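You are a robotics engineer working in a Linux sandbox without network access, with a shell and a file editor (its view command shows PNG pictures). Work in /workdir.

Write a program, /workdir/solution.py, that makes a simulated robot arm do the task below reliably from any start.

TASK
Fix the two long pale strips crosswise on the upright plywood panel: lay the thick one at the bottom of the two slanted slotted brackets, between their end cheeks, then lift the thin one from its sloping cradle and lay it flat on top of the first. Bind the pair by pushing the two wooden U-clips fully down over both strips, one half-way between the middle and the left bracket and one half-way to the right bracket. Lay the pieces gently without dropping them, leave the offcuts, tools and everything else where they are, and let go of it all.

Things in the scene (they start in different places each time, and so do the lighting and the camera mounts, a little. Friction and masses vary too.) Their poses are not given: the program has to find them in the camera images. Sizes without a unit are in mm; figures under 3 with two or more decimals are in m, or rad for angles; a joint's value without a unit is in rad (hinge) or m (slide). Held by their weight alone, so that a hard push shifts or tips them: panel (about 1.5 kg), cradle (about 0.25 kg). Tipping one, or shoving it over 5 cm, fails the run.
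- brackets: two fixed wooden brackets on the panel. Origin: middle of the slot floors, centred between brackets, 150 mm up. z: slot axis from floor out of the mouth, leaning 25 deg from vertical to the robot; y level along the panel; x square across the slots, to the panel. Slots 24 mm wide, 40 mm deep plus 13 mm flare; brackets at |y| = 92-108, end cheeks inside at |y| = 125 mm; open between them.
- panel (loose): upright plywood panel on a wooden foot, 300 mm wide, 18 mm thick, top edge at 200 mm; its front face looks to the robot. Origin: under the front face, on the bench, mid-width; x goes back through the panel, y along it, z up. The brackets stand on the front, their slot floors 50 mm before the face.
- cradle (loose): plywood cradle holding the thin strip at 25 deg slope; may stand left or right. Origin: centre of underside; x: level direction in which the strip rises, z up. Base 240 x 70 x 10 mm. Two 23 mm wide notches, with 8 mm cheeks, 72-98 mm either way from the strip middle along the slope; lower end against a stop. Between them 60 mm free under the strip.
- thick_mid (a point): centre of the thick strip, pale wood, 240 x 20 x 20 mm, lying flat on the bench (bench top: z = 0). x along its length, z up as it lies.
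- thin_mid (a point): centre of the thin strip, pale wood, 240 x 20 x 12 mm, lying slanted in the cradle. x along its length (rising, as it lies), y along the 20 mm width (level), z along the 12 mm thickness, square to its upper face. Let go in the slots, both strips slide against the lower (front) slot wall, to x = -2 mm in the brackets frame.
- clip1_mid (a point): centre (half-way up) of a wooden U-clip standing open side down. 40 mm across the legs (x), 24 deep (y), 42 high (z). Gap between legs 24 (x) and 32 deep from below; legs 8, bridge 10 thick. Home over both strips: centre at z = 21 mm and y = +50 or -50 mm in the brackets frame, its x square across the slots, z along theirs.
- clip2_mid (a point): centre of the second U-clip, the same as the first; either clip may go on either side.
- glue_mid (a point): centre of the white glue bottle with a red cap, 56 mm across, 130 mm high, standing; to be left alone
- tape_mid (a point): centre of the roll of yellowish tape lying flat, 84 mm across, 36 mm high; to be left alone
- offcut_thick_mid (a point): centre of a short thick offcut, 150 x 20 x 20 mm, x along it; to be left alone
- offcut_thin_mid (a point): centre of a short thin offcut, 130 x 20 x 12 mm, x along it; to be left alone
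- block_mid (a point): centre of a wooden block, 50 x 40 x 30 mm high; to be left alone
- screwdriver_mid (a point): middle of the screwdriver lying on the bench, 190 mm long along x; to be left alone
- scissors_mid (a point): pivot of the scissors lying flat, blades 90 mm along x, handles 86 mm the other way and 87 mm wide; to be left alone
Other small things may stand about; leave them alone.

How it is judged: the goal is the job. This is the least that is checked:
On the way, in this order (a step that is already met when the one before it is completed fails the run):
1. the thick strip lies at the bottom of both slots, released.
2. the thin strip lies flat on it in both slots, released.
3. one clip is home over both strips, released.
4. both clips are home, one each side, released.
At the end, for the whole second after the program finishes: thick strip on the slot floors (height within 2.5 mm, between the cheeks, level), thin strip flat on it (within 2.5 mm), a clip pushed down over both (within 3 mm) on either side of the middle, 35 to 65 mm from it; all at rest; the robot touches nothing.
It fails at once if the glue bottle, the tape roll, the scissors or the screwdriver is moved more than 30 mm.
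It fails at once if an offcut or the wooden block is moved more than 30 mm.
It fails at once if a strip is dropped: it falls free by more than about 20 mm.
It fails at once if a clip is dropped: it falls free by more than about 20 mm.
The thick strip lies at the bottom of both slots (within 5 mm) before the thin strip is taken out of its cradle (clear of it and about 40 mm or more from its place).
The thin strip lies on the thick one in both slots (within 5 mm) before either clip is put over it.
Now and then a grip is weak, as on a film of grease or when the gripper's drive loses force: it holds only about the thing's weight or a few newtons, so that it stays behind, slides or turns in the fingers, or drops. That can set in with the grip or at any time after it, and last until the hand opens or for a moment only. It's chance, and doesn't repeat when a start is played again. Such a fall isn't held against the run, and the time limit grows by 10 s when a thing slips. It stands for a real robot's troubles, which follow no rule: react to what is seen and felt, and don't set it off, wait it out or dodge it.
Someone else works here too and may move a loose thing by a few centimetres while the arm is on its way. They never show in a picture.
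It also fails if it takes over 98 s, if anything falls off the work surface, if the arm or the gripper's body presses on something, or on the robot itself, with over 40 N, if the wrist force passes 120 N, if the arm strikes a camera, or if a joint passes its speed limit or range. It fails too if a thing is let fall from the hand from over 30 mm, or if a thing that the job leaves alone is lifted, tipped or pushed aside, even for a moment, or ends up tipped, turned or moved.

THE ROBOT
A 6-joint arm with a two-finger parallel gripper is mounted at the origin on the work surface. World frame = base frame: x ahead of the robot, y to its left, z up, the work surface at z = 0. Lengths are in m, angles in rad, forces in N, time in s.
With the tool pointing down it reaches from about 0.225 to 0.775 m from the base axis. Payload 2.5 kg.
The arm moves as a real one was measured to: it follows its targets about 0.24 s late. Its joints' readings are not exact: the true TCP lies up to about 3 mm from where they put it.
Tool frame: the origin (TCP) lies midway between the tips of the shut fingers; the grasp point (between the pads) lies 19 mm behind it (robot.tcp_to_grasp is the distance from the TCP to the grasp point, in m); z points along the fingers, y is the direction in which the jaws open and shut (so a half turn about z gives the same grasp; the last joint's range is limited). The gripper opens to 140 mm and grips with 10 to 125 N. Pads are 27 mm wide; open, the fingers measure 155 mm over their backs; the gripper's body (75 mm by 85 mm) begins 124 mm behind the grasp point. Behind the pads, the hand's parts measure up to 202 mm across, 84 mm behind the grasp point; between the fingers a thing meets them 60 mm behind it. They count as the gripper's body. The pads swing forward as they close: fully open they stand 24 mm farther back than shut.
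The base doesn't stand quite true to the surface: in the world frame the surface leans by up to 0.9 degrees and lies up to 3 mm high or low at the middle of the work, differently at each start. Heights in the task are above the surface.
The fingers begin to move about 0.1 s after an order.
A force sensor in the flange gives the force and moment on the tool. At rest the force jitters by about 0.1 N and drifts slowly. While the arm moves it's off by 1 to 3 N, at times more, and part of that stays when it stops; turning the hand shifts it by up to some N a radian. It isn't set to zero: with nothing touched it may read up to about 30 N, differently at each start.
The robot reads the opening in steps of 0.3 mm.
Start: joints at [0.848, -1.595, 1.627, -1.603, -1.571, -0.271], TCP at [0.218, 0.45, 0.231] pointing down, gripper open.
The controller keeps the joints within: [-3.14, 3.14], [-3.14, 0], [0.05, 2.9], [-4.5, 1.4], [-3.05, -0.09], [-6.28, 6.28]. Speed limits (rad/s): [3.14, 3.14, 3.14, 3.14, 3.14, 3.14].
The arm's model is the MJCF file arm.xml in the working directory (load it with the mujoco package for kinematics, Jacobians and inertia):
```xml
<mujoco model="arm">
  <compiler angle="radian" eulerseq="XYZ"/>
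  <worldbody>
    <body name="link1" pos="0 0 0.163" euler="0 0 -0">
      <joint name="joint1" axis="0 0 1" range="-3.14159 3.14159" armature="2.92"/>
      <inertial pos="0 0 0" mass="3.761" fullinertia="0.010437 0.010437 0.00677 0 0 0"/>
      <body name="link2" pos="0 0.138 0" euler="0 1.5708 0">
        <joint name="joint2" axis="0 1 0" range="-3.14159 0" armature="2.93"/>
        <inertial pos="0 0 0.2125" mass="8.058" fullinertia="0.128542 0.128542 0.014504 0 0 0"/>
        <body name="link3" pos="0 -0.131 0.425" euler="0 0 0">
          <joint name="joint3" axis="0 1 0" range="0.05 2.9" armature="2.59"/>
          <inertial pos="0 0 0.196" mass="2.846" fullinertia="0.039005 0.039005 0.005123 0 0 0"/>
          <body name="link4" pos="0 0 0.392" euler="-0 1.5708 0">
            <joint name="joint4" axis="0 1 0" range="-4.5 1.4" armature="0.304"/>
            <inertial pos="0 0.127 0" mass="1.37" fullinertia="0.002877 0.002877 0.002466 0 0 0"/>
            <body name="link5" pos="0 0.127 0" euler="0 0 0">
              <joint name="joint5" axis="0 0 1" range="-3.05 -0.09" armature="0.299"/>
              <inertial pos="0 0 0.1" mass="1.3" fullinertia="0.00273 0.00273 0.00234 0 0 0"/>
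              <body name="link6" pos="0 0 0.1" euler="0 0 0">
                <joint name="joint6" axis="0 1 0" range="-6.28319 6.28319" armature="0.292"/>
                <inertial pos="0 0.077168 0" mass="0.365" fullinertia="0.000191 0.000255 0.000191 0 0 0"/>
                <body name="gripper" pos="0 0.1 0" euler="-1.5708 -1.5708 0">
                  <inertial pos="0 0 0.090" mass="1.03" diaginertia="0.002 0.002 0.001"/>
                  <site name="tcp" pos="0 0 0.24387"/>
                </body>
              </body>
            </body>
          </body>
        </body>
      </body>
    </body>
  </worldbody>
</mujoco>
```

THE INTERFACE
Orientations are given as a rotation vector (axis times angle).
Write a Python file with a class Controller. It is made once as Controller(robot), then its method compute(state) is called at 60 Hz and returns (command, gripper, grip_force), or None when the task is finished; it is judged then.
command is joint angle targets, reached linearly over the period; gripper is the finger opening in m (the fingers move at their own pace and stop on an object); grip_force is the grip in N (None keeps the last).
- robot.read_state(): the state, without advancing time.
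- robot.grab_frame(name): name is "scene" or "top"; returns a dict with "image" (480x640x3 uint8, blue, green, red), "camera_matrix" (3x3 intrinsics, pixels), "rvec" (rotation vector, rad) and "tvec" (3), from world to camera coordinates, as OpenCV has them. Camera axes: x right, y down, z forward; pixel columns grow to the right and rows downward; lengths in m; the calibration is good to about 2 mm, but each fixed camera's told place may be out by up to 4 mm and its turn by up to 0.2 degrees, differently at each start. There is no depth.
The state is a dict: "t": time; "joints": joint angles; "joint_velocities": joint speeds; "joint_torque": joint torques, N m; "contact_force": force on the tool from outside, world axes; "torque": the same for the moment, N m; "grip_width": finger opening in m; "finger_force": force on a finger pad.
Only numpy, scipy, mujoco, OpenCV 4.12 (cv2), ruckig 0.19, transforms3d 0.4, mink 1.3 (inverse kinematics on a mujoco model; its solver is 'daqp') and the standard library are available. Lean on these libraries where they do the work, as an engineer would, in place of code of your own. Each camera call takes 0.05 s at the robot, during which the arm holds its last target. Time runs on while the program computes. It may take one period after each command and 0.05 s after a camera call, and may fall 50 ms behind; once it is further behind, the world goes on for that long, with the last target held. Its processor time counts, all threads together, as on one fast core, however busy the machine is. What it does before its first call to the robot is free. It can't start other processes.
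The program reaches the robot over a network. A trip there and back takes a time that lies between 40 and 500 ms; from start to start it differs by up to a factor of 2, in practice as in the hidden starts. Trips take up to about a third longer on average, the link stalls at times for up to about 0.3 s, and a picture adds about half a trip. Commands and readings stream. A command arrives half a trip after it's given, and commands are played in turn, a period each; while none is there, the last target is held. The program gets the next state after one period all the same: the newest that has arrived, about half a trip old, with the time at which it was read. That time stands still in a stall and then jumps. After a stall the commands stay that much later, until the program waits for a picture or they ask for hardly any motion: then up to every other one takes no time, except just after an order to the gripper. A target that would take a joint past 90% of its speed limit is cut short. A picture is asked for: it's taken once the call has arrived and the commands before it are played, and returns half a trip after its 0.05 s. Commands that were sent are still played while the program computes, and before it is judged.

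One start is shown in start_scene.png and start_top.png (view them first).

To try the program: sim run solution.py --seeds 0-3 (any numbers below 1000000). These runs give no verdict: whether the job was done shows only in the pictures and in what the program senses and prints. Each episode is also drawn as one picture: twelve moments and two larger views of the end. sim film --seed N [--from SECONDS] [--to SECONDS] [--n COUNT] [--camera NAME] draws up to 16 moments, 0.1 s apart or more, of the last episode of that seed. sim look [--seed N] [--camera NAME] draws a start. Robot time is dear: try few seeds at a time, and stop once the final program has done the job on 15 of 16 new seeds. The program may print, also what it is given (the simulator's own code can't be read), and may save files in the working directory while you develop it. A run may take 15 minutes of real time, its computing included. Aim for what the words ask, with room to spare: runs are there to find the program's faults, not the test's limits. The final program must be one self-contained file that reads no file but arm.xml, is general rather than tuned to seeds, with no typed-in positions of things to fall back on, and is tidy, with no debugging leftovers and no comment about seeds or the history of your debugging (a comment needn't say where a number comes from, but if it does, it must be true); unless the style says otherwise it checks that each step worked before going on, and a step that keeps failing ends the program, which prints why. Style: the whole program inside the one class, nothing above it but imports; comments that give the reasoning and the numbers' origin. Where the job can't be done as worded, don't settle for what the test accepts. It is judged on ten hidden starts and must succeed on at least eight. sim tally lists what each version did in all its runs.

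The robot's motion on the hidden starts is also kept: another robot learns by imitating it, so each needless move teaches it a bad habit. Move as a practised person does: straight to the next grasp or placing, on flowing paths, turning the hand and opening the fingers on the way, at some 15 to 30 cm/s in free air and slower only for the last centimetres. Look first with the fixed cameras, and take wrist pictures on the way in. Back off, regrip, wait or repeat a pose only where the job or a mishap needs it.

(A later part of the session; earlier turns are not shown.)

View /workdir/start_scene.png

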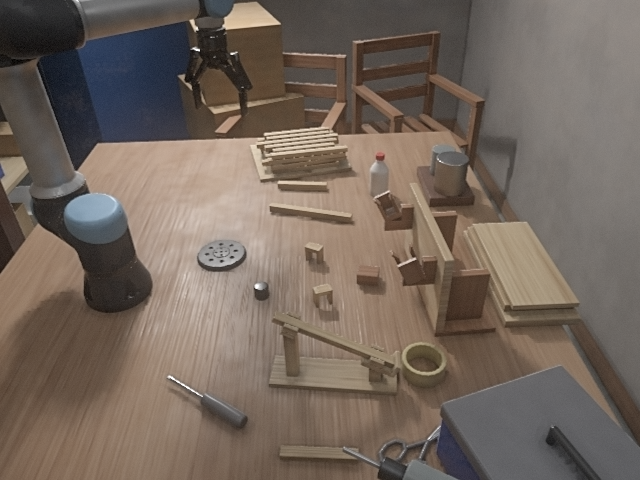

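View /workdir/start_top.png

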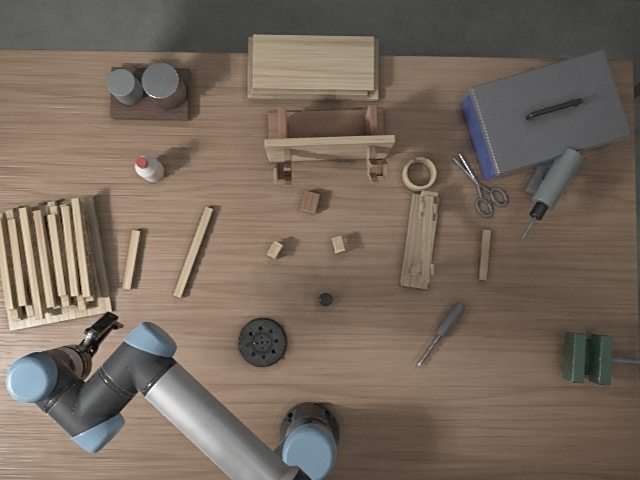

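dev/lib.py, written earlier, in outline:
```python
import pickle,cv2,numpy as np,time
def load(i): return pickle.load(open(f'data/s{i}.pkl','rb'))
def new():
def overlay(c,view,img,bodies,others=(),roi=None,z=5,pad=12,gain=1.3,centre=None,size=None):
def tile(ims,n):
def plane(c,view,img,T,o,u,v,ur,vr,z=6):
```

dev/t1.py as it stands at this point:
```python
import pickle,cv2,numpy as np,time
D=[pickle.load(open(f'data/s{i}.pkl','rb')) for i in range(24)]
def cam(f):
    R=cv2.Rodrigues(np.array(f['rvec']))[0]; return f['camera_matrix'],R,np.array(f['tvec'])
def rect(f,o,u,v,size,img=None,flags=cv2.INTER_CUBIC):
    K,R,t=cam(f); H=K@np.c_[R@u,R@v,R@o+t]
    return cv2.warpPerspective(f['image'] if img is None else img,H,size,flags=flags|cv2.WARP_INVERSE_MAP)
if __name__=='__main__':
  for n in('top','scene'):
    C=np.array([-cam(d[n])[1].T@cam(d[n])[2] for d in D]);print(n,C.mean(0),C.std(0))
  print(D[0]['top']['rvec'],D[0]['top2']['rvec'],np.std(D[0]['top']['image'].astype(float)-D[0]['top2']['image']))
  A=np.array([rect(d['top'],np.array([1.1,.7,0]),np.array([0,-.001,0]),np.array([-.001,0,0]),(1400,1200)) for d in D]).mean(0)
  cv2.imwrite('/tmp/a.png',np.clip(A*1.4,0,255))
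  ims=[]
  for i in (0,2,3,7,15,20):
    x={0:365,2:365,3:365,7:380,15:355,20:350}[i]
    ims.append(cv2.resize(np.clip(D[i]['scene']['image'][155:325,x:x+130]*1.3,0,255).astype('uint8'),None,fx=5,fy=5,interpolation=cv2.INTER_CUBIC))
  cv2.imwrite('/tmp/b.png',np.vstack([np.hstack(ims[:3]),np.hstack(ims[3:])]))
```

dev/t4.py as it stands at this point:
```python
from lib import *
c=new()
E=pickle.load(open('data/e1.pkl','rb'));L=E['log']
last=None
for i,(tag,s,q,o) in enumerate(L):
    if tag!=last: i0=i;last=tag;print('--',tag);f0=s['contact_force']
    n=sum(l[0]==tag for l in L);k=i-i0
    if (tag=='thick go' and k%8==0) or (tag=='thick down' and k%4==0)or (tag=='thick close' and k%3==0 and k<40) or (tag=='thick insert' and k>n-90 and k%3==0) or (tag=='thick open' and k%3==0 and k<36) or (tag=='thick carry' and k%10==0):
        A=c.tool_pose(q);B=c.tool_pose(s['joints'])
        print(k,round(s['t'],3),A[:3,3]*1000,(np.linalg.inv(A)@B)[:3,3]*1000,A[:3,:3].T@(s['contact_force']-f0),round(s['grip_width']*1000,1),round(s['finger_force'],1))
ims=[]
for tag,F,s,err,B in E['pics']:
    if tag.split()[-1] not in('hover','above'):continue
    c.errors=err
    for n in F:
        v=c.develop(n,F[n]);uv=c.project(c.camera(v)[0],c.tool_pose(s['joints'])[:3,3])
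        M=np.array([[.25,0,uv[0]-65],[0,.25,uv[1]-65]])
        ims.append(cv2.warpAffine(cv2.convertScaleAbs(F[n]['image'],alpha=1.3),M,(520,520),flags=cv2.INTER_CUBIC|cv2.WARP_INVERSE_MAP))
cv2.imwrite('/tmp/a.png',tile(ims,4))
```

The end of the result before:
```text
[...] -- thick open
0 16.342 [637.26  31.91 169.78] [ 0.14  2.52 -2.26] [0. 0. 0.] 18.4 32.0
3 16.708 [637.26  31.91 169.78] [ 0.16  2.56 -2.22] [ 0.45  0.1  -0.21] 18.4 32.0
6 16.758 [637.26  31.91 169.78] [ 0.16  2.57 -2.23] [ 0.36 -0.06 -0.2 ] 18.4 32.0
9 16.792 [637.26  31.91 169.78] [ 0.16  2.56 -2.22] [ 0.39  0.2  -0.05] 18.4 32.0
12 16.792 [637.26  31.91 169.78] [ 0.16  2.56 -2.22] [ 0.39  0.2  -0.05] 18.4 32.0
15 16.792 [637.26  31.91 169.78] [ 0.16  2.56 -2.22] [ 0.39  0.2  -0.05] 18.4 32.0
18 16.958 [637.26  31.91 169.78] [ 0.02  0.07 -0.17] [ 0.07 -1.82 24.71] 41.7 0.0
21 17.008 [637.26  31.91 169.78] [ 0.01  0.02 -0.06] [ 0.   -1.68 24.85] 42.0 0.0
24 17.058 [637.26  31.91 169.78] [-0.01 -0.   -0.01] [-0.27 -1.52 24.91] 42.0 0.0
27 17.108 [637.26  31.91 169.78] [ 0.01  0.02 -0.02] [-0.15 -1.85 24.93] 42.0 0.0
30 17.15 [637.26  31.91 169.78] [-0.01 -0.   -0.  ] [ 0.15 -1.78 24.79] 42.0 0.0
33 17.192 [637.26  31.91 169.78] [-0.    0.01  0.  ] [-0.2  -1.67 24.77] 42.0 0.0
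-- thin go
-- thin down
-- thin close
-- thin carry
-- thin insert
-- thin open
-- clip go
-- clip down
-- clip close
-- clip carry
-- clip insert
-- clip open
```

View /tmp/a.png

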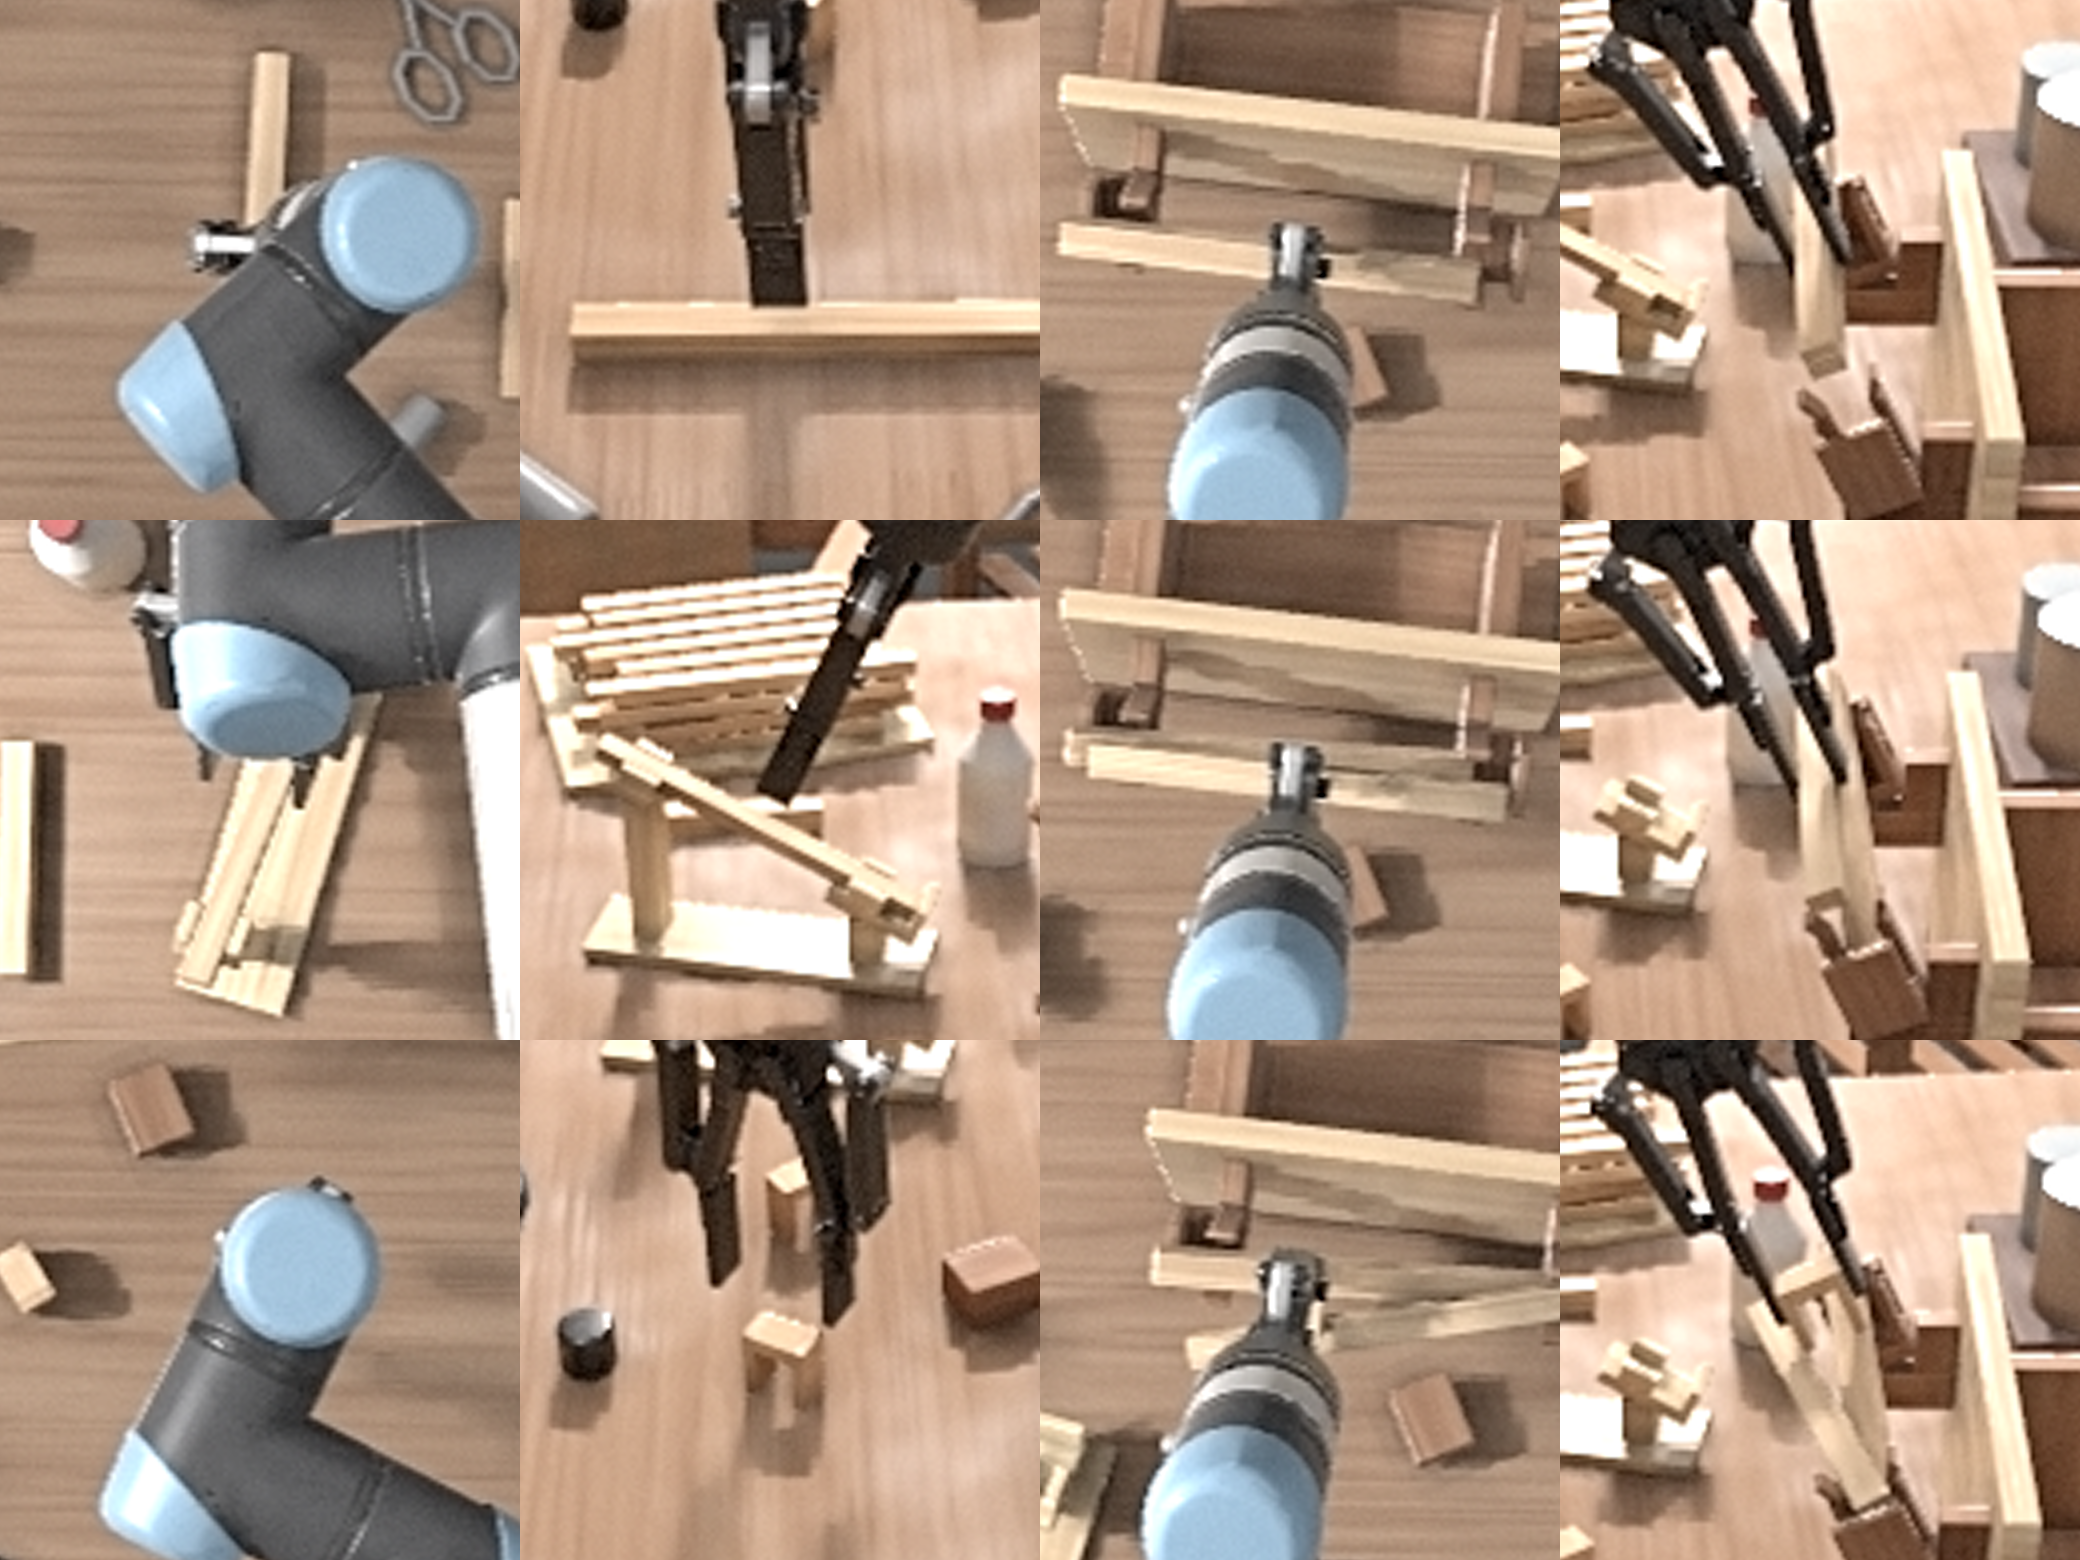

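```bash
cd /workdir/dev; cat > t5.py <<'E'
from lib import *
c=new();ims=[];X,Y,Z=np.eye(3)
for f in('e1','e2'):
  E=pickle.load(open(f'data/{f}.pkl','rb'))
  for tag,F,s,err,B in E['pics']:
    if tag not in('thick hover','thin hover','thick above','clip above','end','clip hover'):continue
    c.errors=err;v=c.develop('scene',F['scene']);T=c.tool_pose(s['joints']);eye=c.apply(np.linalg.inv(T),c.camera(v)[1]);w=s['grip_width']*500
    if abs(eye[0])>abs(eye[1]): im=plane(c,v,F['scene']['image'],T,(13.5*np.sign(eye[0]),0,0),Y,-Z,(-70,70),(-30,130),3.5)
    else: im=plane(c,v,F['scene']['image'],T,(0,(w+7)*np.sign(eye[1]),0),X,-Z,(-70,70),(-30,130),3.5)
    im=grid(255*(im.clip(0)/255)**.6,(-70,70),(-30,130),3.5,1.1);cv2.putText(im,f'{tag} {w:.1f}',(200,550),0,.6,(255,0,0),2);ims.append(im)
cv2.imwrite('/tmp/a.png',tile(ims,4))
L=E['log']
for name in('thick insert','thin insert'):
  l=[x for x in L if x[0]==name];f0=l[28][1]['contact_force'];m0=l[28][1]['torque'];A0=c.tool_pose(l[0][2])
  for k,(tag,s,q,o) in list(enumerate(l))[28::8]:
    A=c.tool_pose(q);B=c.tool_pose(s['joints'])
    print(k,(np.linalg.inv(A0)@B)[:3,3]*1000,A[:3,:3].T@(s['contact_force']-f0),A[:3,:3].T@(s['torque']-m0))
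E
python t5.py
```

View /tmp/a.png

```text
28 [-0.03  0.13  0.1 ] [0. 0. 0.] [0. 0. 0.]
36 [-0.01  0.12  0.09] [0.19 0.21 0.1 ] [-0.01  0.01 -0.01]
44 [-0.05  0.1   0.31] [ 0.5   0.01 -0.14] [-0.    0.01 -0.01]
52 [-0.03  0.11  1.15] [ 0.63 -0.28  0.35] [-0.    0.02 -0.01]
60 [-0.01  0.12  2.49] [ 0.14 -0.03  0.32] [-0.    0.02 -0.01]
68 [-0.01  0.12  3.99] [ 0.27 -0.18  0.38] [-0.01  0.01 -0.01]
76 [-0.02  0.12  5.67] [0.56 0.07 0.34] [0.01 0.01 0.  ]
84 [-0.01  0.12  7.25] [-0.13  0.04  0.13] [ 0.01  0.01 -0.01]
92 [-0.02  0.12  8.85] [-0.07 -0.49  0.01] [-0.01  0.01  0.01]
100 [-0.01  0.12 10.34] [-0.01  0.02 -0.5 ] [-0.01  0.01 -0.01]
108 [-0.01  0.12 12.05] [0.44 0.16 0.21] [ 0.01  0.01 -0.  ]
116 [-0.01  0.12 13.64] [ 0.31 -0.35  0.27] [ 0.    0.01 -0.  ]
124 [-0.01  0.12 15.24] [ 0.66 -0.12  0.49] [-0.    0.02 -0.01]
132 [-0.02  0.13 16.85] [0.58 0.19 0.45] [ 0.01  0.01 -0.01]
140 [-0.01  0.12 18.44] [ 0.4  -0.25  0.48] [0.01 0.02 0.01]
148 [ 0.02 -0.06 19.83] [ 0.3  -0.77 -0.69] [ 0.34  0.08 -0.1 ]
156 [ 0.04 -0.31 21.26] [ 0.87 -2.48  0.26] [ 0.69 -0.02 -0.14]
164 [-0.   -0.25 23.03] [ 0.36 -2.26 -0.04] [ 0.7   0.03 -0.05]
172 [ 0.   -0.25 24.54] [ 0.33 -2.04 -0.26] [ 0.7   0.03 -0.04]
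180 [ 0.01 -0.26 26.23] [ 0.5  -2.04 -0.82] [ 0.69  0.01 -0.05]
188 [ 0.01 -0.25 27.84] [ 0.31 -2.41 -0.59] [ 0.69  0.03 -0.05]
196 [ 0.01 -0.25 29.33] [ 0.05 -2.16 -0.98] [ 0.68  0.04 -0.04]
204 [-0.   -0.25 31.04] [-0.08 -1.9  -0.64] [ 0.68  0.03 -0.04]
212 [-0.   -0.25 32.54] [-0.04 -2.35 -0.85] [ 0.68  0.02 -0.06]
220 [-0.   -0.25 34.24] [-0.25 -2.24 -0.02] [ 0.68  0.02 -0.06]
228 [ 0.01 -0.24 35.84] [ 0.44 -2.13 -0.29] [ 0.68  0.02 -0.05]
236 [ 0.01 -0.25 37.33] [ 0.2  -2.51 -0.25] [ 0.68  0.02 -0.07]
244 [ 0.01 -0.25 38.94] [ 0.45 -2.07 -0.51] [ 0.67  0.04 -0.05]
252 [-0.   -0.25 40.54] [ 0.38 -1.82 -0.05] [ 0.66  0.02 -0.04]
260 [ 0.01 -0.25 42.14] [ 0.21 -2.43 -0.15] [ 0.7   0.02 -0.07]
268 [ 0.   -0.26 43.84] [ 0.37 -1.91  0.38] [ 0.69  0.   -0.05]
276 [-0.   -0.26 45.34] [ 0.42 -1.94  0.28] [ 0.68  0.02 -0.04]
284 [-0.01 -0.26 47.03] [-0.08 -2.46 -0.6 ] [ 0.67  0.02 -0.04]
292 [ 0.   -0.26 48.53] [ 0.01 -2.03 -0.57] [ 0.69  0.02 -0.05]
300 [ 0.   -0.26 50.14] [ 0.21 -1.43 -0.03] [ 0.69  0.01 -0.05]
308 [ 0.01 -0.28 51.72] [-0.05 -1.77 -0.1 ] [ 0.72  0.01 -0.05]
316 [-0.   -0.27 53.33] [ 0.09 -2.12 -0.23] [ 0.7   0.02 -0.04]
324 [ 0.01 -0.27 54.93] [ 0.52 -2.02 -0.16] [ 0.71  0.03 -0.05]
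332 [ 0.   -0.27 56.63] [ 0.29 -1.84 -0.2 ] [ 0.69  0.02 -0.05]
340 [ 0.01 -0.28 58.21] [ 0.81 -2.21 -0.66] [ 0.72  0.02 -0.05]
348 [ 0.   -0.27 59.73] [ 0.31 -1.66 -0.03] [ 0.72  0.02 -0.05]
356 [ 0.05 -0.46 61.12] [ -0.26   0.73 -11.  ] [-0.31  0.04 -0.07]
364 [ 0.28 -1.51 61.85] [ -0.15  -1.52 -19.48] [ 0.35 -0.04 -0.09]
372 [ 0.37 -2.19 62.35] [ -0.27  -2.15 -23.62] [ 0.66 -0.08 -0.07]
380 [ 0.4  -2.5  62.58] [ -0.72  -2.13 -25.21] [ 0.77 -0.11 -0.04]
388 [ 0.41 -2.62 62.67] [ -0.73  -2.23 -25.66] [ 0.83 -0.17 -0.05]
28 [-0.    0.04  0.03] [0. 0. 0.] [0. 0. 0.]
36 [-0.    0.06  0.04] [-0.02  0.24  0.25] [ 0.01 -0.01  0.01]
44 [-0.01  0.06  0.04] [ 0.12  0.24 -0.01] [ 0. -0.  0.]
52 [-0.01  0.06  0.78] [-0.18  0.15  0.08] [ 0.01  0.   -0.  ]
60 [-0.01  0.03  1.45] [0.12 0.15 0.14] [ 0.   -0.01  0.01]
68 [-0.01  0.05  2.63] [0.26 0.41 0.32] [-0.   -0.02  0.01]
76 [0.   0.04 4.16] [-0.34  0.41  0.79] [ 0.01 -0.    0.02]
84 [-0.01  0.05  5.72] [-0.3   0.5  -0.13] [-0.01  0.   -0.  ]
92 [0.   0.05 7.2 ] [-0.09 -0.05 -0.14] [ 0.01  0.   -0.  ]
100 [-0.    0.05  8.8 ] [-0.32  0.12 -0.19] [ 0.01 -0.    0.  ]
108 [-0.02  0.04 10.49] [-0.13  0.12  0.13] [-0. -0.  0.]
116 [-0.01  0.05 12.09] [-0.17 -0.3  -0.08] [ 0.   -0.01  0.  ]
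124 [-0.01  0.05 13.69] [0.22 0.17 0.26] [ 0.02 -0.    0.01]
132 [-0.01  0.05 14.9 ] [ 0.21 -0.27  0.26] [ 0.   -0.   -0.02]
140 [-0.    0.05 16.79] [ 0.34 -0.41 -0.3 ] [-0.01 -0.01  0.01]
148 [ 0.    0.05 18.49] [ 0.36  0.57 -0.24] [ 0.01 -0.    0.01]
156 [-0.01  0.05 19.99] [0.3  0.17 0.09] [-0.   -0.   -0.01]
164 [ 0.02 -0.1  21.6 ] [-0.09 -0.5  -0.44] [ 0.3   0.06 -0.09]
172 [ 0.05 -0.28 22.98] [-0.34 -1.71 -0.93] [ 0.54  0.11 -0.18]
180 [ 0.05 -0.34 24.54] [-0.46 -1.45 -1.19] [ 0.61  0.1  -0.17]
188 [ 0.04 -0.34 26.14] [-0.02 -1.3  -1.52] [ 0.61  0.12 -0.19]
196 [ 0.04 -0.36 27.83] [-0.08 -1.62 -1.13] [ 0.62  0.13 -0.19]
204 [ 0.05 -0.37 29.32] [-0.25 -2.16 -2.12] [ 0.59  0.13 -0.14]
212 [ 0.01 -0.32 31.06] [-0.04 -1.63 -0.79] [ 0.55 -0.02 -0.06]
220 [ 0.01 -0.29 32.6 ] [ 0.33 -1.56 -0.41] [ 0.62  0.02 -0.1 ]
228 [-0.   -0.29 34.29] [-0.02 -1.6   0.01] [ 0.62  0.   -0.09]
236 [-0.   -0.29 35.9 ] [-0.1  -1.27 -0.78] [ 0.62  0.   -0.1 ]
244 [ 0.01 -0.31 37.49] [-0.64 -1.59 -0.61] [ 0.63  0.01 -0.1 ]
252 [ 0.01 -0.3  39.1 ] [-0.53 -1.88 -0.56] [ 0.63 -0.   -0.11]
260 [ 0.   -0.31 40.69] [-0.24 -1.83 -0.09] [ 0.64 -0.   -0.12]
268 [ 0.  -0.3 42.2] [-0.3  -1.69 -0.58] [ 0.64 -0.01 -0.1 ]
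276 [-0.01 -0.31 43.89] [-0.44 -1.55 -0.9 ] [ 0.66 -0.   -0.09]
284 [ 0.01 -0.32 45.39] [ 0.04 -2.2  -0.2 ] [ 0.67  0.   -0.1 ]
292 [ 0.   -0.32 46.98] [ 0.13 -1.46 -0.41] [ 0.67  0.   -0.11]
300 [ 0.02 -0.39 48.53] [-0.66 -1.8  -2.36] [ 0.73 -0.   -0.07]
308 [ 0.07 -1.21 49.52] [ -1.51  -2.98 -12.18] [ 1.28 -0.31 -0.06]
316 [ 0.07 -2.68 50.01] [ -3.12  -3.86 -27.06] [ 1.77 -0.89 -0.02]
324 [ 0.33 -3.54 50.6 ] [ -1.72  -4.05 -33.47] [ 1.75 -0.45 -0.08]
332 [ 0.5  -4.02 51.09] [ -1.81  -4.52 -36.28] [ 2.01 -0.37 -0.07]
340 [ 0.54 -4.25 51.28] [ -1.99  -4.66 -37.64] [ 2.1  -0.36 -0.08]
```

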